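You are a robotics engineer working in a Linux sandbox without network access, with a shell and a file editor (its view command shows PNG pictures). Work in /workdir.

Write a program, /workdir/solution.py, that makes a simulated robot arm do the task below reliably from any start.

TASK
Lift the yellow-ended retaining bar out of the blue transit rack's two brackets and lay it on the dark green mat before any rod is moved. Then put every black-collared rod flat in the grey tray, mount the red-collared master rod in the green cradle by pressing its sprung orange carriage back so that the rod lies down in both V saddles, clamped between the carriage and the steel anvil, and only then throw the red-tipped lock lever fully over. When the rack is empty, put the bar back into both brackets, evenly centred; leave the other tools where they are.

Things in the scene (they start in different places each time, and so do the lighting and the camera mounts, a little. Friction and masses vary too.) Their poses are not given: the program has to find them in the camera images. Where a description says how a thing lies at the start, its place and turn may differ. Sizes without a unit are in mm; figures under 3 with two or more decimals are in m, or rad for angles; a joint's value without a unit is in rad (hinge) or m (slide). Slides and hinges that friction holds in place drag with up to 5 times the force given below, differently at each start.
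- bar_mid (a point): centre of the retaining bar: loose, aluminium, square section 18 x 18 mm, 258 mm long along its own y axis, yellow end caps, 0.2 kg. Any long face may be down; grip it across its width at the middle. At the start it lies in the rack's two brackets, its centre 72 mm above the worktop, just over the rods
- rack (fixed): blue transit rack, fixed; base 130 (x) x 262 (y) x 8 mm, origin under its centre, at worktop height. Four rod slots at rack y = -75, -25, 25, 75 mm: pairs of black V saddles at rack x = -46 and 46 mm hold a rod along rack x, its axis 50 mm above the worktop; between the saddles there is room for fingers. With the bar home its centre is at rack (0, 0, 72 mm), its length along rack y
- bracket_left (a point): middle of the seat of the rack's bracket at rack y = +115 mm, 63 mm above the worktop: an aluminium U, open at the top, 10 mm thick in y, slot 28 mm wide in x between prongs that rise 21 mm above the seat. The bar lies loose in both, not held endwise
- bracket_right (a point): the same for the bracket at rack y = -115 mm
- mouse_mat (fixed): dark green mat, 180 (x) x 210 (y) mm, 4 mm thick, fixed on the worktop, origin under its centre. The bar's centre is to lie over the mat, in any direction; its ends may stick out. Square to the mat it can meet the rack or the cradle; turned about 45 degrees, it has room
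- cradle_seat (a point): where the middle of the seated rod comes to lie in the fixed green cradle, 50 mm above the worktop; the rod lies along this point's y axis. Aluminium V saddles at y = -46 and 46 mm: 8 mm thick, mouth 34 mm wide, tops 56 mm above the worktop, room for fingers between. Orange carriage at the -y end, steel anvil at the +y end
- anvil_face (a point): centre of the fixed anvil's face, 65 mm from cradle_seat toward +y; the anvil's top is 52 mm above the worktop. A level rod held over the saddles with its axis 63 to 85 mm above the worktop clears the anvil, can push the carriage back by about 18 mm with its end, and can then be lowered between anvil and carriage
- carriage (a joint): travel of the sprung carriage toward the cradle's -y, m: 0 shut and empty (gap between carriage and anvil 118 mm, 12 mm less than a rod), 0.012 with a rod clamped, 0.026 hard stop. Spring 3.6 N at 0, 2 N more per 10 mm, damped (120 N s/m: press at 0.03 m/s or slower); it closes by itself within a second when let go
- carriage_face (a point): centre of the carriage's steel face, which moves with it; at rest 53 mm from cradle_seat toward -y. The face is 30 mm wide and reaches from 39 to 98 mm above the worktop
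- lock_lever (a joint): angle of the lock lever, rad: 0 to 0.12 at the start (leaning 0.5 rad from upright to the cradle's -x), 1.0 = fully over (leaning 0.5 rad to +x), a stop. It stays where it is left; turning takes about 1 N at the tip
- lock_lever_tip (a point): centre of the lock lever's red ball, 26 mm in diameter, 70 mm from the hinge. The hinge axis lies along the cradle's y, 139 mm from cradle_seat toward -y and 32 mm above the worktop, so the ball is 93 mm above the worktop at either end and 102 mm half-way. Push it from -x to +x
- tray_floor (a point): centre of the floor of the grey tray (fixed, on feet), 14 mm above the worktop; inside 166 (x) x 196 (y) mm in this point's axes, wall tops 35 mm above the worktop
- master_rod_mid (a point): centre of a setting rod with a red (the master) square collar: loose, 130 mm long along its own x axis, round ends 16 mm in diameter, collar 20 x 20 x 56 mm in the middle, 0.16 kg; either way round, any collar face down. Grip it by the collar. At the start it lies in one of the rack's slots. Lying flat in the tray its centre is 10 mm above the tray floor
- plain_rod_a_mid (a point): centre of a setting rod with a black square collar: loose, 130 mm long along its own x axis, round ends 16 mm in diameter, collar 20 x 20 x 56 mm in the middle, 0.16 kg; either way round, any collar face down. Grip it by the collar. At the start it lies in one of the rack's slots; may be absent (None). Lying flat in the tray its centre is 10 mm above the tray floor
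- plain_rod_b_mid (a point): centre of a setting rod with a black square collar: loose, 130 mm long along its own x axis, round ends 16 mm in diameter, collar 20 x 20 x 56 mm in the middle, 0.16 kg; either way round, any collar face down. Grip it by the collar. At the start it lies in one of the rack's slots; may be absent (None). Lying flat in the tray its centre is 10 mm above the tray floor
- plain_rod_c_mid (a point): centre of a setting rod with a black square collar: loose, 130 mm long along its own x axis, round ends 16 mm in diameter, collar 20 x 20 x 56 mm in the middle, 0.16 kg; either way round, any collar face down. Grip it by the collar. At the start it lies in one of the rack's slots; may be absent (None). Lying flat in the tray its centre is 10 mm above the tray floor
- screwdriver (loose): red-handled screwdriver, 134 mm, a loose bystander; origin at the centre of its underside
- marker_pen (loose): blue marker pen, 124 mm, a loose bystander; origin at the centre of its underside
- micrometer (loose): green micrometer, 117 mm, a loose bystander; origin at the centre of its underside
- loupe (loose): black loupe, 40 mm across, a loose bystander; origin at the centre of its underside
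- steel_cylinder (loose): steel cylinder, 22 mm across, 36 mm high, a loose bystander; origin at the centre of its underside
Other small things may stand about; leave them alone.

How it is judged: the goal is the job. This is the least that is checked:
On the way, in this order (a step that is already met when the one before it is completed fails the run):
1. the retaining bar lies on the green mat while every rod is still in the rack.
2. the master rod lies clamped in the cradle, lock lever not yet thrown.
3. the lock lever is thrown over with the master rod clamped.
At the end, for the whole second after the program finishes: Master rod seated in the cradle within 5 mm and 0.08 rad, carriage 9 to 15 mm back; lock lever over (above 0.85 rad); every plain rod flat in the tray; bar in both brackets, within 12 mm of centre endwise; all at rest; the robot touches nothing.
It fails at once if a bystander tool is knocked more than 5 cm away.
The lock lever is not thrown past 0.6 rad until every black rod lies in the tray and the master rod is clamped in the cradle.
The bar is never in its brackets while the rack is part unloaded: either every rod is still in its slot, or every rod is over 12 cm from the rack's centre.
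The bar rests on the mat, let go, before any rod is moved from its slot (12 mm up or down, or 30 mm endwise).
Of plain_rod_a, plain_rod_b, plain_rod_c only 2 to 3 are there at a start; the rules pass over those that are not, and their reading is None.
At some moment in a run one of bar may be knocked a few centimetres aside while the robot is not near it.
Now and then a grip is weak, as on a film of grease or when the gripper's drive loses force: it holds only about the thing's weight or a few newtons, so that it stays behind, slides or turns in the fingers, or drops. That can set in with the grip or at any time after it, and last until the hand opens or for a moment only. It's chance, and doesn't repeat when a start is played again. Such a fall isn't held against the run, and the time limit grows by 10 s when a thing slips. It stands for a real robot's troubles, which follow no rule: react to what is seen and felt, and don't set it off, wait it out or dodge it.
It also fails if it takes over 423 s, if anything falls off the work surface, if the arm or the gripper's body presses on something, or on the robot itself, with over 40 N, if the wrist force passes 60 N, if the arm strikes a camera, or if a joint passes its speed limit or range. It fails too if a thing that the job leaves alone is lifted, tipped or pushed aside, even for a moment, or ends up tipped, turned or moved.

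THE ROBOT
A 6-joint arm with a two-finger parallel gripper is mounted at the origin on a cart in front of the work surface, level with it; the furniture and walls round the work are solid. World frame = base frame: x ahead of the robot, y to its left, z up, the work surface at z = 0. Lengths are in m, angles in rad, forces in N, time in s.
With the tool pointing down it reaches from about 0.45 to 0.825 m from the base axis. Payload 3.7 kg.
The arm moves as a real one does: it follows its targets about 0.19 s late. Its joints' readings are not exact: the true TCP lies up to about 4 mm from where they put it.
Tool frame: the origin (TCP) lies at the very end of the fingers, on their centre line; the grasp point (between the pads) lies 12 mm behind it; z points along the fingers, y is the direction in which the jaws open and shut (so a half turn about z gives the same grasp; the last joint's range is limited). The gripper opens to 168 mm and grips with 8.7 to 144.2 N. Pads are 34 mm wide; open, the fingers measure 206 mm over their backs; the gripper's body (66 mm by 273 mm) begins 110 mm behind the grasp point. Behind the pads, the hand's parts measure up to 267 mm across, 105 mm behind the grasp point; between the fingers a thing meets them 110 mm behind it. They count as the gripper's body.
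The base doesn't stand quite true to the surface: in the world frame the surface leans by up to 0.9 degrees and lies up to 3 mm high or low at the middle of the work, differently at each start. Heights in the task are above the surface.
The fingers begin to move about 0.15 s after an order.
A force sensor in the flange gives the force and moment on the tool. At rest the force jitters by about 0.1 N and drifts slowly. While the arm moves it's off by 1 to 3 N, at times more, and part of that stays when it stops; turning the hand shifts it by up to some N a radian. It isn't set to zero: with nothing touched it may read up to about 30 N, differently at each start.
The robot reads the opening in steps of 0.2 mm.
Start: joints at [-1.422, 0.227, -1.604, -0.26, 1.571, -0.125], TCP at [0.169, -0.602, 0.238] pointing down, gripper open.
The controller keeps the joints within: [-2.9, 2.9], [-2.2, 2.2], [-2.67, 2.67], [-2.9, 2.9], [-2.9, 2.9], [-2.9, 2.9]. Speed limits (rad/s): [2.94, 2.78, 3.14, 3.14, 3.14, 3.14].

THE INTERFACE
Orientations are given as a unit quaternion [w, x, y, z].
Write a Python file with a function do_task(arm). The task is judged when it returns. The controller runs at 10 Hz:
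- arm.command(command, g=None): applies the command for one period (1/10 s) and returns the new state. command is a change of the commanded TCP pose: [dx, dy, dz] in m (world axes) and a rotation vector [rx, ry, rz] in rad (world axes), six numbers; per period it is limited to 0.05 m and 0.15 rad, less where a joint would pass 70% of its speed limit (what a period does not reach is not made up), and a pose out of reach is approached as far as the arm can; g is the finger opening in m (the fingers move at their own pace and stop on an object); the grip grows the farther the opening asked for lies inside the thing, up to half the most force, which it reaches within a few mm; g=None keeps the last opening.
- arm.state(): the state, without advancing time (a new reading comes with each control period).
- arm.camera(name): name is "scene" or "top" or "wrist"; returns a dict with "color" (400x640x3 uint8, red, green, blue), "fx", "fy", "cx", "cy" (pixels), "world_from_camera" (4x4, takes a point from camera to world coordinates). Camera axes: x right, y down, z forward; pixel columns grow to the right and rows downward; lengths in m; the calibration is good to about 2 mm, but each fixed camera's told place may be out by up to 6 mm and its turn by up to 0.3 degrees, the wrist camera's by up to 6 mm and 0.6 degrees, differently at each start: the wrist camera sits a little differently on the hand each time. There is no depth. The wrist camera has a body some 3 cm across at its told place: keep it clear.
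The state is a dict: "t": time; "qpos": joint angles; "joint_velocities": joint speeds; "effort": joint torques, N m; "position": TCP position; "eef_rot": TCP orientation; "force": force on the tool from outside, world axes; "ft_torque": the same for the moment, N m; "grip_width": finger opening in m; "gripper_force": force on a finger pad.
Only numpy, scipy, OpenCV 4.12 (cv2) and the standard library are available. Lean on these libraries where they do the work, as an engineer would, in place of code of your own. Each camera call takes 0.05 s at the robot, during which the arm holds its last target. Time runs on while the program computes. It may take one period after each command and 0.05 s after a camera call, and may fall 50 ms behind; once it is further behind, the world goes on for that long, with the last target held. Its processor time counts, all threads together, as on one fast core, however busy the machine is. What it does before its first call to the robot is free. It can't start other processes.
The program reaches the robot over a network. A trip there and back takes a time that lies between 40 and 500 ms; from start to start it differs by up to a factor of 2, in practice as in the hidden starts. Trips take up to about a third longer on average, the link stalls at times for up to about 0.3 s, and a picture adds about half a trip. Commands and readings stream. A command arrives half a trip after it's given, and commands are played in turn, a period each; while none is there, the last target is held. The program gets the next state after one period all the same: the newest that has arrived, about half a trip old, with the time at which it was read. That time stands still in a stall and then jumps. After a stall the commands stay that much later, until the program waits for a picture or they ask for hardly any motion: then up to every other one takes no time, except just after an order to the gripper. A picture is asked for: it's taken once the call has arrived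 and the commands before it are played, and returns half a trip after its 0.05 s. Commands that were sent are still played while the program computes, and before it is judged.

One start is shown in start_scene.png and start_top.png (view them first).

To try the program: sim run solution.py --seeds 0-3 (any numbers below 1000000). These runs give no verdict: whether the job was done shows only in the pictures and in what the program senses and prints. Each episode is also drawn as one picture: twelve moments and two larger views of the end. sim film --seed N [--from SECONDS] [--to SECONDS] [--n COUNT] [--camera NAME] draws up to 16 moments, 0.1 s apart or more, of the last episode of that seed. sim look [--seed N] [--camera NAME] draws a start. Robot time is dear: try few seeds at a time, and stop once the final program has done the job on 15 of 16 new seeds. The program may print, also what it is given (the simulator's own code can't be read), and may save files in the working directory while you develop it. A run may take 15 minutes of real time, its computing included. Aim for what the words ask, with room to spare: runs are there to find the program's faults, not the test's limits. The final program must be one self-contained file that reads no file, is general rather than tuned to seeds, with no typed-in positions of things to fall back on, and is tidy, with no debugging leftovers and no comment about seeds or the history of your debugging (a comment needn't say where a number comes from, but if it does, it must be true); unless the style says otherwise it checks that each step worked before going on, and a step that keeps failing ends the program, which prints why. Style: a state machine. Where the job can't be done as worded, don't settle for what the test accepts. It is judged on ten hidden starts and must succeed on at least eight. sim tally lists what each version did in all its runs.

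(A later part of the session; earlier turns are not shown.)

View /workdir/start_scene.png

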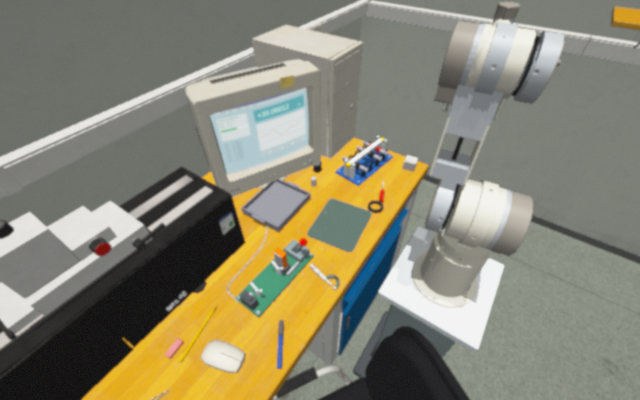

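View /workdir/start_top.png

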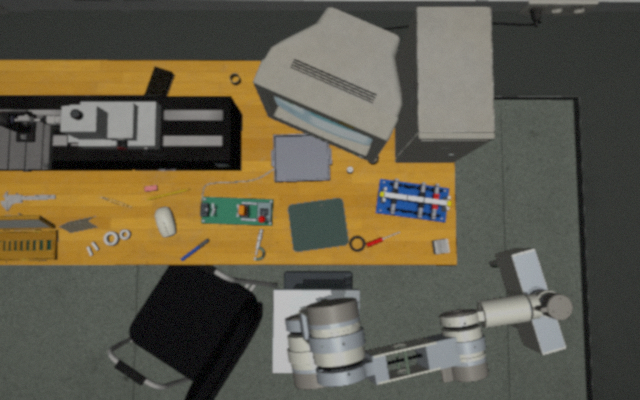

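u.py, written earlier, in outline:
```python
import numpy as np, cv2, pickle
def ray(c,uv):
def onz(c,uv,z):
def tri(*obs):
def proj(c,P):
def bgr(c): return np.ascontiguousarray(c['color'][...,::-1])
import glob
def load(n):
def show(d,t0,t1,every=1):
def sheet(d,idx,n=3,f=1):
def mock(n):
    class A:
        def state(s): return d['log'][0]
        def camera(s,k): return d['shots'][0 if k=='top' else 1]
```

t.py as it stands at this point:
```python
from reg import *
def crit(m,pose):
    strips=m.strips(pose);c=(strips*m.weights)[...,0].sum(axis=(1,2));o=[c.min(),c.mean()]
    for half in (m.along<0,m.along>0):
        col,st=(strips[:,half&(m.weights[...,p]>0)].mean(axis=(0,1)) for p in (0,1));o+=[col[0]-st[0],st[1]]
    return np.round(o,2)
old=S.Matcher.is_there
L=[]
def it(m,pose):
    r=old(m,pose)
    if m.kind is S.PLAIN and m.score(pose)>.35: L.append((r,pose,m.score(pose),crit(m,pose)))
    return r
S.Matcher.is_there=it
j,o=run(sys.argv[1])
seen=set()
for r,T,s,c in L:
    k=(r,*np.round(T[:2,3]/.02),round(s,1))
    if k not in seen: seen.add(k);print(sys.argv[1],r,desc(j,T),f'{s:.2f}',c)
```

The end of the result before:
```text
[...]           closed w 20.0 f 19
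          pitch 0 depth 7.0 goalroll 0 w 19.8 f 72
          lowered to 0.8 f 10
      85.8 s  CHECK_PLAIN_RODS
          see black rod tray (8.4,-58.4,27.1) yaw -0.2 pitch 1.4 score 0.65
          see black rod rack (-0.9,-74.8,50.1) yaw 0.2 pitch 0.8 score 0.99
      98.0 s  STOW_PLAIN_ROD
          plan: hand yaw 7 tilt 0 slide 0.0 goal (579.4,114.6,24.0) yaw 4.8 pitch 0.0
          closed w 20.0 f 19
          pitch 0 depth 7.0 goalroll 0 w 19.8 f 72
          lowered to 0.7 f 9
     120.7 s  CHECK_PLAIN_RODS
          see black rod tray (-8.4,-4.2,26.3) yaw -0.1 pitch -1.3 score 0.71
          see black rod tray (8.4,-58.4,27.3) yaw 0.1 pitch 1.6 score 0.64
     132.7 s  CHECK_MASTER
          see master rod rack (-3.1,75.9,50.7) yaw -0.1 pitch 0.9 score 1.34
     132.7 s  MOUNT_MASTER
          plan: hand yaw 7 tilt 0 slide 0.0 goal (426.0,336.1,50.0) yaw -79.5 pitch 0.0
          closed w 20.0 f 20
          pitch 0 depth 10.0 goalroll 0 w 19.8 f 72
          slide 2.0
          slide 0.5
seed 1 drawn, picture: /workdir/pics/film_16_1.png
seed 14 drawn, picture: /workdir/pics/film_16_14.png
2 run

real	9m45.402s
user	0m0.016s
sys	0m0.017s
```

```bash
cd /workdir; cat > t.py <<'E'
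from u import *
d=load('c20a0');print(d['log'][-1]['t'],d['n'])
show(d,150,170)
d=load('42de6');print(d['n'],[(i,round(s['t'])) for i,s in enumerate(d['shots'])][30:])
sheet(d,range(d['n']-6,d['n']),2)
E
python t.py
```

View /workdir/m.png

View /workdir/pics/film_16_1.png

```text
163.1083 24
150.02 /mount_master/fetch/travel [443.   40.4 168.1] [-11.2 155.2  -9.3] [ 3.3 -9.7 -7. ] g 17.0 w 19.8 f 72.1
150.12 /mount_master/fetch/travel [440.8  61.9 167.4] [-10.5 158.7 -11.7] [  2.6 -10.9  -5.8] g 17.0 w 19.8 f 72.1
150.24 /mount_master/fetch/travel [438.8  90.3 166.8] [-10.  153.8 -14.4] [ 3.6 -9.5 -7. ] g 17.0 w 19.8 f 72.1
150.34 /mount_master/fetch/travel [436.6 125.3 165.2] [ -9.2 140.8 -16.3] [ 4.  -9.9 -6.2] g 17.0 w 19.8 f 72.1
150.43 /mount_master/fetch/travel [434.8 152.6 163.2] [ -8.6 133.7 -17.8] [ 3.8 -9.6 -5.8] g 17.0 w 19.8 f 72.1
150.55 /mount_master/fetch/travel [433.3 174.8 161.1] [ -8.2 129.7 -19.2] [  3.5 -10.3  -7. ] g 17.0 w 19.8 f 72.1
150.66 /mount_master/fetch/travel [431.1 206.7 157.6] [ -7.  113.8 -18.9] [  3.2 -11.   -6.2] g 17.0 w 19.8 f 72.1
150.76 /mount_master/fetch/travel [429.2 232.8 154.1] [ -6.  101.2 -18.2] [  2.8 -10.3  -6.8] g 17.0 w 19.8 f 72.1
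150.84 /mount_master/fetch/travel [427.6 255.4 150.6] [ -5.1  89.6 -17.2] [  2.8 -10.1  -6.6] g 17.0 w 19.8 f 72.1
150.94 /mount_master/fetch/travel [426.4 272.9 147.7] [ -4.3  80.2 -16.1] [  2.9 -10.2  -7. ] g 17.0 w 19.8 f 72.1
151.05 /mount_master/fetch/travel [425.  292.2 144.1] [ -3.2  65.9 -13.7] [  1.6 -11.2  -6.2] g 17.0 w 19.8 f 72.1
151.15 mount_master/fetch/travel/settle [423.6 310.7 140.4] [ -1.9  49.  -10.4] [  2.9 -10.7  -6.7] g 17.0 w 19.8 f 72.1
151.25 mount_master/fetch/travel/settle [422.5 325.4 137.3] [-0.9 34.3 -7.3] [  2.  -10.3  -6.4] g 17.0 w 19.8 f 72.1
151.35 mount_master/fetch/travel/settle [421.6 337.6 134.5] [ 0.1 22.2 -4.5] [  2.1 -11.2  -6.4] g 17.0 w 19.8 f 72.1
151.41 mount_master/fetch/travel/settle [420.9 347.  132.3] [ 0.8 12.7 -2.3] [  1.8 -11.3  -6.9] g 17.0 w 19.8 f 72.1
151.50 mount_master/fetch/travel/settle [420.5 351.2 131.3] [ 1.1  8.6 -1.3] [  1.6 -10.9  -7.7] g 17.0 w 19.8 f 72.1
151.66 mount_master/fetch/travel/settle [420.6 355.6 130.5] [ 1.   4.1 -0.5] [  1.8 -11.4  -6.9] g 17.0 w 19.8 f 72.1
151.76 mount_master/fetch/travel/settle [421.4 358.5 130.3] [ 0.3  1.3 -0.3] [  2.6 -12.3  -7.1] g 17.0 w 19.8 f 72.1
151.86 mount_master/fetch/travel/settle [421.8 359.  130.5] [-0.1  0.8 -0.5] [  2.2 -12.1  -6.9] g 17.0 w 19.8 f 72.1
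151.95 master/check_hold/picture/settle [421.9 359.2 130.4] [-0.2  0.5 -0.4] [  1.9 -12.1  -7.1] g 17.0 w 19.8 f 72.1
152.68 /mount_master/feel/line [421.9 359.4 130.3] [-0.2  0.3 -0.3] [  1.9 -11.5  -7.1] g 17.0 w 19.8 f 72.1
152.77 /mount_master/feel/line [421.7 359.8 130. ] [ 0.  -0.  -0.5] [  1.9 -11.6  -7.1] g 17.0 w 19.8 f 72.1
152.90 /mount_master/feel/line [421.7 359.8 130. ] [-0.   0.  -1.8] [  1.9 -11.7  -7.1] g 17.0 w 19.8 f 72.1
152.97 /mount_master/feel/line [421.7 359.8 130. ] [-0.   0.1 -3.9] [  1.8 -11.9  -7. ] g 17.0 w 19.8 f 72.1
153.12 /mount_master/feel/line [421.7 359.8 130. ] [-0.   0.2 -6.8] [  1.2 -11.7  -7. ] g 17.0 w 19.8 f 72.1
153.20 /mount_master/feel/line [421.8 359.8 130. ] [ -0.1   0.2 -10.2] [  1.3 -12.   -7.2] g 17.0 w 19.8 f 72.1
153.30 /mount_master/feel/line [422. 360. 130.] [ -0.4   0.2 -14. ] [  1.2 -11.9  -6.4] g 17.0 w 19.8 f 72.1
153.43 /mount_master/feel/line [422.5 360.4 129.5] [ -0.9  -0.1 -17.8] [  1.7 -11.9  -6.1] g 17.0 w 19.8 f 72.1
153.53 /mount_master/feel/line [422.2 360.2 126.8] [ -0.6   0.2 -19.7] [  1.3 -11.9  -6.4] g 17.0 w 19.8 f 72.1
153.62 /mount_master/feel/line [421.9 360.1 123.8] [ -0.4   0.5 -21.4] [  1.5 -11.8  -6.3] g 17.0 w 19.8 f 72.1
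153.70 /mount_master/feel/line [421.8 360.2 120.7] [ -0.3   0.6 -23.2] [  1.7 -11.6  -6.9] g 17.0 w 19.8 f 72.1
153.75 /mount_master/feel/line [421.7 360.2 117.6] [ -0.3   0.7 -25. ] [  1.9 -11.4  -6.5] g 17.0 w 19.8 f 72.1
153.93 /mount_master/feel/line [421.7 360.3 115.6] [ -0.2   0.8 -27.7] [  2.1 -12.3  -6.2] g 17.0 w 19.8 f 72.1
154.03 /mount_master/feel/line [421.6 360.5 108. ] [ -0.2   0.7 -24.7] [  1.5 -12.1  -6. ] g 17.0 w 19.8 f 72.1
154.08 /mount_master/feel/line [421.6 360.6 102.9] [ -0.2   0.7 -23.9] [  1.5 -11.7  -6.9] g 17.0 w 19.8 f 72.1
154.18 /mount_master/feel/line [421.5 360.7 100.6] [ -0.2   0.7 -25.4] [  1.2 -11.1  -6.8] g 17.0 w 19.8 f 72.1
154.31 /mount_master/feel/line [421.5 360.8  95.7] [ -0.1   0.7 -24. ] [  0.8 -11.7  -6.7] g 17.0 w 19.8 f 72.1
154.38 /mount_master/feel/line [421.5 361.   89.8] [ -0.1   0.6 -20.9] [  1.1 -11.7  -7.2] g 17.0 w 19.8 f 72.1
154.52 /mount_master/feel/line [421.4 361.1  86.7] [ -0.1   0.6 -19.9] [  2.3 -11.8  -6.2] g 17.0 w 19.8 f 72.1
154.62 /mount_master/feel/line [421.4 361.2  80.5] [ -0.1   0.5 -15.1] [  1.4 -11.8  -6. ] g 17.0 w 19.8 f 72.1
154.67 /mount_master/feel [421.4 361.4  76.3] [ -0.    0.3 -11.3] [  0.8 -11.6  -6.3] g 17.0 w 19.8 f 72.1
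154.77 /mount_master/feel [421.4 361.4  74.8] [-0.   0.3 -9.8] [  1.5 -12.4  -7. ] g 17.0 w 19.8 f 72.1
154.88 /mount_master/feel [421.3 361.5  71.6] [-0.   0.2 -6.6] [  1.7 -11.5  -6.7] g 17.0 w 19.8 f 72.1
155.02 /mount_master/feel [421.3 361.6  68.6] [ 0.   0.1 -3.6] [  2.3 -12.3  -6.4] g 17.0 w 19.8 f 72.1
155.12 /mount_master/feel [421.3 361.6  66.3] [ 0.   0.1 -1.3] [  1.8 -12.5  -6.8] g 17.0 w 19.8 f 72.1
155.22 /mount_master/feel [421.3 361.7  65.6] [ 0.   0.  -0.6] [  1.9 -12.3  -6.5] g 17.0 w 19.8 f 72.1
155.32 /mount_master/feel/line [421.4 361.8  65.4] [-0.1 -0.1 -0.4] [  2.  -12.2  -6.4] g 17.0 w 19.8 f 72.1
155.43 /mount_master/feel/line [421.4 361.8  65.3] [ 0.1 -1.5 -0.3] [  2.2 -11.9  -6.9] g 17.0 w 19.8 f 72.1
155.52 /mount_master/feel/line [421.4 361.8  65.2] [ 0.4 -2.9 -0.2] [  2.1 -11.8  -7. ] g 17.0 w 19.8 f 72.1
155.61 /mount_master/feel/line [421.4 361.8  65.2] [ 0.7 -4.2 -0.2] [  1.7 -12.1  -6.8] g 17.0 w 19.8 f 72.1
155.70 /mount_master/feel/line [421.4 361.7  65.1] [ 1.  -5.6 -0.1] [  2.4 -12.1  -6.8] g 17.0 w 19.8 f 72.1
155.78 /mount_master/feel/line [421.2 361.7  65. ] [ 1.4 -6.9  0. ] [  0.8 -11.6  -6.6] g 17.0 w 19.8 f 72.1
155.84 /mount_master/feel/line [420.9 361.3  64.6] [ 1.9 -7.9  0.4] [  1.  -11.4  -7.5] g 17.0 w 19.8 f 72.1
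156.03 /mount_master/feel/line [420.8 360.6  64.2] [ 2.3 -8.6  0.8] [  2.  -11.6  -6.4] g 17.0 w 19.8 f 72.1
156.13 /mount_master/feel/line [421.7 358.   64.6] [ 1.7 -7.4  0.4] [  1.2 -11.   -6.2] g 17.0 w 19.8 f 72.1
156.17 /mount_master/feel/line [422.2 356.4  64.9] [ 1.4 -7.2  0.1] [  1.6 -11.4  -6. ] g 17.0 w 19.8 f 72.1
156.27 /mount_master/feel/line [422.4 356.   65. ] [ 1.5 -8.1  0. ] [  1.2 -11.8  -6.9] g 17.0 w 19.8 f 72.1
156.38 /mount_master/feel/line [422.6 354.6  65. ] [ 1.5 -8.1  0. ] [ 1.3 -8.7 -7.1] g 17.0 w 19.8 f 72.1
156.53 /mount_master/feel/line [422.9 353.1  65. ] [ 1.5 -8.1  0. ] [ 1.4 -5.8 -7.3] g 17.0 w 19.8 f 72.1
156.62 /mount_master/feel/line [423.  352.   65.2] [ 1.7 -8.4 -0.2] [ 2.5 -5.5 -8.5] g 17.0 w 19.8 f 72.1
156.72 /mount_master/feel/line [423.2 350.7  65.2] [ 1.7 -8.4 -0.2] [ 1.7 -5.6 -8. ] g 17.0 w 19.8 f 72.1
156.82 /mount_master/feel/line [423.5 349.3  65.3] [ 1.7 -8.4 -0.3] [ 1.3 -4.5 -6.9] g 17.0 w 19.8 f 72.1
156.91 /mount_master/feel/line [423.7 348.   65.3] [ 1.7 -8.5 -0.3] [ 1.7 -5.  -6.9] g 17.0 w 19.8 f 72.1
157.00 /mount_master/feel [423.9 346.9  65.3] [ 1.8 -8.8 -0.3] [ 1.2 -4.3 -7.4] g 17.0 w 19.8 f 72.1
157.10 /mount_master/feel [424.1 345.7  65.3] [ 1.6 -7.6 -0.3] [ 1.6 -4.5 -7.5] g 17.0 w 19.8 f 72.1
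157.19 /mount_master/feel [424.3 344.4  65.3] [ 1.4 -6.3 -0.3] [ 1.8 -4.8 -7.9] g 17.0 w 19.8 f 72.1
157.27 /mount_master/feel [424.5 343.2  65.3] [ 1.1 -5.1 -0.3] [ 1.7 -4.2 -7.8] g 17.0 w 19.8 f 72.1
157.43 /mount_master/feel [424.7 342.2  65.3] [ 1.  -4.1 -0.3] [ 1.3 -4.3 -8.2] g 17.0 w 19.8 f 72.1
157.50 /mount_master/feel [425.1 340.3  65.4] [ 0.6 -2.2 -0.4] [ 1.6 -4.8 -7.8] g 17.0 w 19.8 f 72.1
157.61 /mount_master/feel [425.1 340.   65.4] [ 0.5 -1.9 -0.4] [ 1.4 -4.6 -7.1] g 17.0 w 19.8 f 72.1
157.68 /mount_master/feel [425.2 339.7  65.3] [ 0.5 -1.6 -0.3] [ 1.6 -4.8 -7.3] g 17.0 w 19.8 f 72.1
157.78 /mount_master/feel [425.2 339.7  65.3] [ 0.5 -1.6 -0.3] [ 1.5 -4.9 -7.4] g 17.0 w 19.8 f 72.1
157.91 master/check_hold/picture/settle [425.2 339.6  65.3] [ 0.5 -1.5 -0.3] [ 1.5 -4.6 -7.5] g 17.0 w 19.8 f 72.1
158.01 master/check_hold/picture/settle [425.2 339.6  65.3] [ 0.5 -1.5 -0.3] [ 1.4 -4.8 -7.7] g 17.0 w 19.8 f 72.1
158.07 master/check_hold/picture/settle [425.2 339.6  65.3] [ 0.5 -1.5 -0.3] [ 1.6 -5.  -7.6] g 17.0 w 19.8 f 72.1
158.23 master/check_hold/picture/settle [425.2 339.6  65.3] [ 0.5 -1.5 -0.3] [ 1.8 -4.8 -7.7] g 17.0 w 19.8 f 72.1
158.32 master/check_hold/picture/settle [425.2 339.6  65.3] [ 0.5 -1.5 -0.3] [ 1.5 -4.8 -7.8] g 17.0 w 19.8 f 72.1
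158.35 master/check_hold/picture/settle [425.2 339.6  65.3] [ 0.5 -1.5 -0.3] [ 1.5 -4.8 -7.7] g 17.0 w 19.8 f 72.1
158.35 master/check_hold/picture/settle [425.2 339.6  65.3] [ 0.5 -1.5 -0.3] [ 1.5 -4.8 -7.7] g 17.0 w 19.8 f 72.1
158.61 master/check_hold/picture/settle [425.2 339.6  65.3] [ 0.5 -1.5 -0.3] [ 1.8 -4.6 -7.5] g 17.0 w 19.8 f 72.1
158.72 master/check_hold/picture/settle [425.2 339.6  65.3] [ 0.5 -1.5 -0.3] [ 1.3 -5.  -7.7] g 17.0 w 19.8 f 72.1
158.82 master/check_hold/picture/settle [425.2 339.6  65.3] [ 0.5 -1.5 -0.3] [ 1.5 -5.  -7.4] g 17.0 w 19.8 f 72.1
159.62 /mount_master [425.2 339.6  65.3] [ 0.5 -1.5 -0.3] [ 1.6 -4.8 -7.4] g 19.3 w 19.8 f 72.1
159.69 /mount_master [425.2 339.6  65.3] [ 0.5 -1.5 -0.3] [ 1.5 -4.7 -7.5] g 19.3 w 19.8 f 72.1
159.82 /mount_master [425.2 339.6  65.3] [ 0.5 -1.5 -0.3] [ 1.8 -4.9 -7.6] g 19.3 w 19.8 f 72.1
159.90 /mount_master [425.2 339.6  65.3] [ 0.5 -1.5 -0.3] [ 1.5 -4.6 -7.8] g 19.3 w 19.8 f 72.1
160.00 /mount_master [425.2 339.6  65.3] [ 0.5 -1.5 -0.3] [ 1.6 -4.8 -7.5] g 19.3 w 19.8 f 72.1
160.11 /mount_master [425.2 339.6  65.3] [ 0.5 -1.5 -0.3] [ 1.9 -4.9 -7.8] g 19.3 w 20.0 f 26.4
160.21 /mount_master [425.2 339.6  65.3] [ 0.5 -1.5 -0.3] [ 1.8 -5.  -7.6] g 19.3 w 20.0 f 26.4
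160.32 /mount_master [425.2 339.6  65.3] [ 0.5 -1.5 -0.3] [ 0.9 -5.7 -7.2] g 19.3 w 20.0 f 24.7
160.43 /mount_master [425.5 338.8  65.2] [ 0.1 -0.6 -0.2] [ 1.6 -5.5 -6.7] g 19.3 w 20.0 f 26.0
160.53 /mount_master [425.5 338.8  65.2] [ 0.2 -0.7 -0.2] [ 1.8 -5.5 -6.6] g 19.7 w 20.0 f 26.0
160.62 /mount_master [425.5 338.8  65.2] [ 0.2 -0.7 -0.2] [ 1.9 -5.7 -6.6] g 19.7 w 20.0 f 26.0
160.73 /mount_master/feel/line [425.5 338.8  65.2] [ 0.2 -0.7 -0.2] [ 1.8 -5.4 -6.6] g 19.7 w 20.0 f 26.0
160.82 /mount_master/feel/line [425.5 338.8  65.2] [ 0.2 -0.7 -1.2] [ 1.6 -5.4 -6.7] g 19.7 w 20.0 f 26.0
160.88 /mount_master/feel/line [425.5 338.8  65.2] [ 0.2 -0.7 -2.1] [ 1.9 -5.5 -6.7] g 19.7 w 20.0 f 26.0
161.01 /mount_master/feel/line [425.5 338.8  65.2] [ 0.2 -0.6 -3.1] [ 1.6 -5.3 -6.6] g 19.7 w 20.0 f 11.4
161.13 /mount_master/feel/line [425.5 338.8  65.2] [ 0.2 -0.6 -4. ] [ 0.4 -5.8 -6.8] g 19.7 w 20.0 f 11.5
161.22 /mount_master/feel/line [425.5 338.9  65.2] [ 0.1 -0.7 -5. ] [-0.5 -5.6 -6.1] g 19.7 w 20.0 f 11.4
161.32 /mount_master/feel/line [425.6 339.   65.2] [ 0.1 -0.8 -6. ] [-0.2 -6.3 -5. ] g 19.7 w 20.0 f 11.4
161.43 /mount_master/feel/line [425.8 339.1  64.9] [-0.2 -0.9 -6.6] [ 0.7 -5.8 -5.1] g 19.7 w 20.0 f 11.4
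161.51 /mount_master/feel/line [425.9 339.2  63.9] [-0.3 -0.9 -6.6] [ 0.4 -5.2 -5.6] g 19.7 w 20.0 f 11.4
161.57 /mount_master/feel/line [425.9 339.2  63.2] [-0.3 -0.9 -6.9] [ 0.2 -5.9 -4.9] g 19.7 w 20.0 f 11.4
161.72 /mount_master/feel/line [425.9 339.2  62.6] [-0.3 -0.9 -7.2] [ 0.1 -6.4 -5.1] g 19.7 w 20.0 f 11.4
161.82 /mount_master/feel/line [425.9 339.2  61.2] [-0.3 -0.9 -6.8] [ 0.5 -6.6 -5.1] g 19.7 w 20.0 f 11.4
161.93 /mount_master/feel/line [426.  339.2  60.3] [-0.3 -0.9 -6.8] [ 0.1 -5.4 -5.9] g 19.7 w 20.0 f 11.4
161.97 /mount_master/feel/line [426.  339.2  59.2] [-0.3 -0.8 -6.7] [-0.1 -6.1 -5.2] g 19.7 w 20.0 f 11.4
162.07 /mount_master/feel/line [426.  339.2  58.8] [-0.4 -0.8 -7.2] [ 0.  -5.9 -5.3] g 19.7 w 20.0 f 11.4
162.15 /mount_master/feel/line [426.  339.2  57.8] [-0.4 -0.8 -7.2] [-1.1 -6.3 -4.5] g 19.7 w 20.0 f 11.4
162.31 /mount_master/feel/line [426.  339.2  57.1] [-0.4 -0.8 -7.5] [ 0.2 -7.  -1.8] g 19.7 w 20.0 f 11.4
162.42 /mount_master/feel/line [426.4 339.5  56.1] [-0.8 -1.  -7.4] [ 1.6 -6.7 -0.8] g 19.7 w 20.0 f 11.4
162.52 /mount_master/feel/line [426.3 339.3  54.7] [-0.7 -0.8 -6.9] [ 2.2 -7.4 -1.6] g 19.7 w 20.0 f 11.4
162.57 /mount_master/feel/line [426.2 339.   53.3] [-0.5 -0.5 -6.5] [ 2.2 -7.3 -1.4] g 19.7 w 20.0 f 11.4
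162.72 /mount_master/feel/line [426.1 338.9  52.5] [-0.5 -0.4 -6.7] [ 1.8 -7.4 -1. ] g 19.7 w 20.0 f 11.4
162.82 /mount_master/feel/line [425.9 338.6  50.8] [-0.3 -0.  -5.9] [ 0.4 -8.5  0.1] g 19.7 w 20.0 f 11.5
162.90 /mount_master/feel/line [425.8 338.4  49.6] [-0.2  0.2 -5.7] [ -9.7 -13.3  17.7] g 19.7 w 20.0 f 13.8
162.99 /mount_master/feel/line [426.  338.5  49.1] [-0.4  0.1 -6.2] [-14.7 -16.   26.7] g 19.7 w 20.2 f 19.6
163.11 /mount_master/feel/line [426.4 338.7  48.9] [-0.4 -0.2  0.2] [-18.8 -18.6  37.1] g 19.7 w 20.4 f 29.2
55 [(30, 235), (31, 238), (32, 243), (33, 246), (34, 250), (35, 267), (36, 270), (37, 272), (38, 275), (39, 277), (40, 280), (41, 284), (42, 286), (43, 291), (44, 300), (45, 303), (46, 308), (47, 318), (48, 320), (49, 325), (50, 335), (51, 337), (52, 342), (53, 352), (54, 354)]
```

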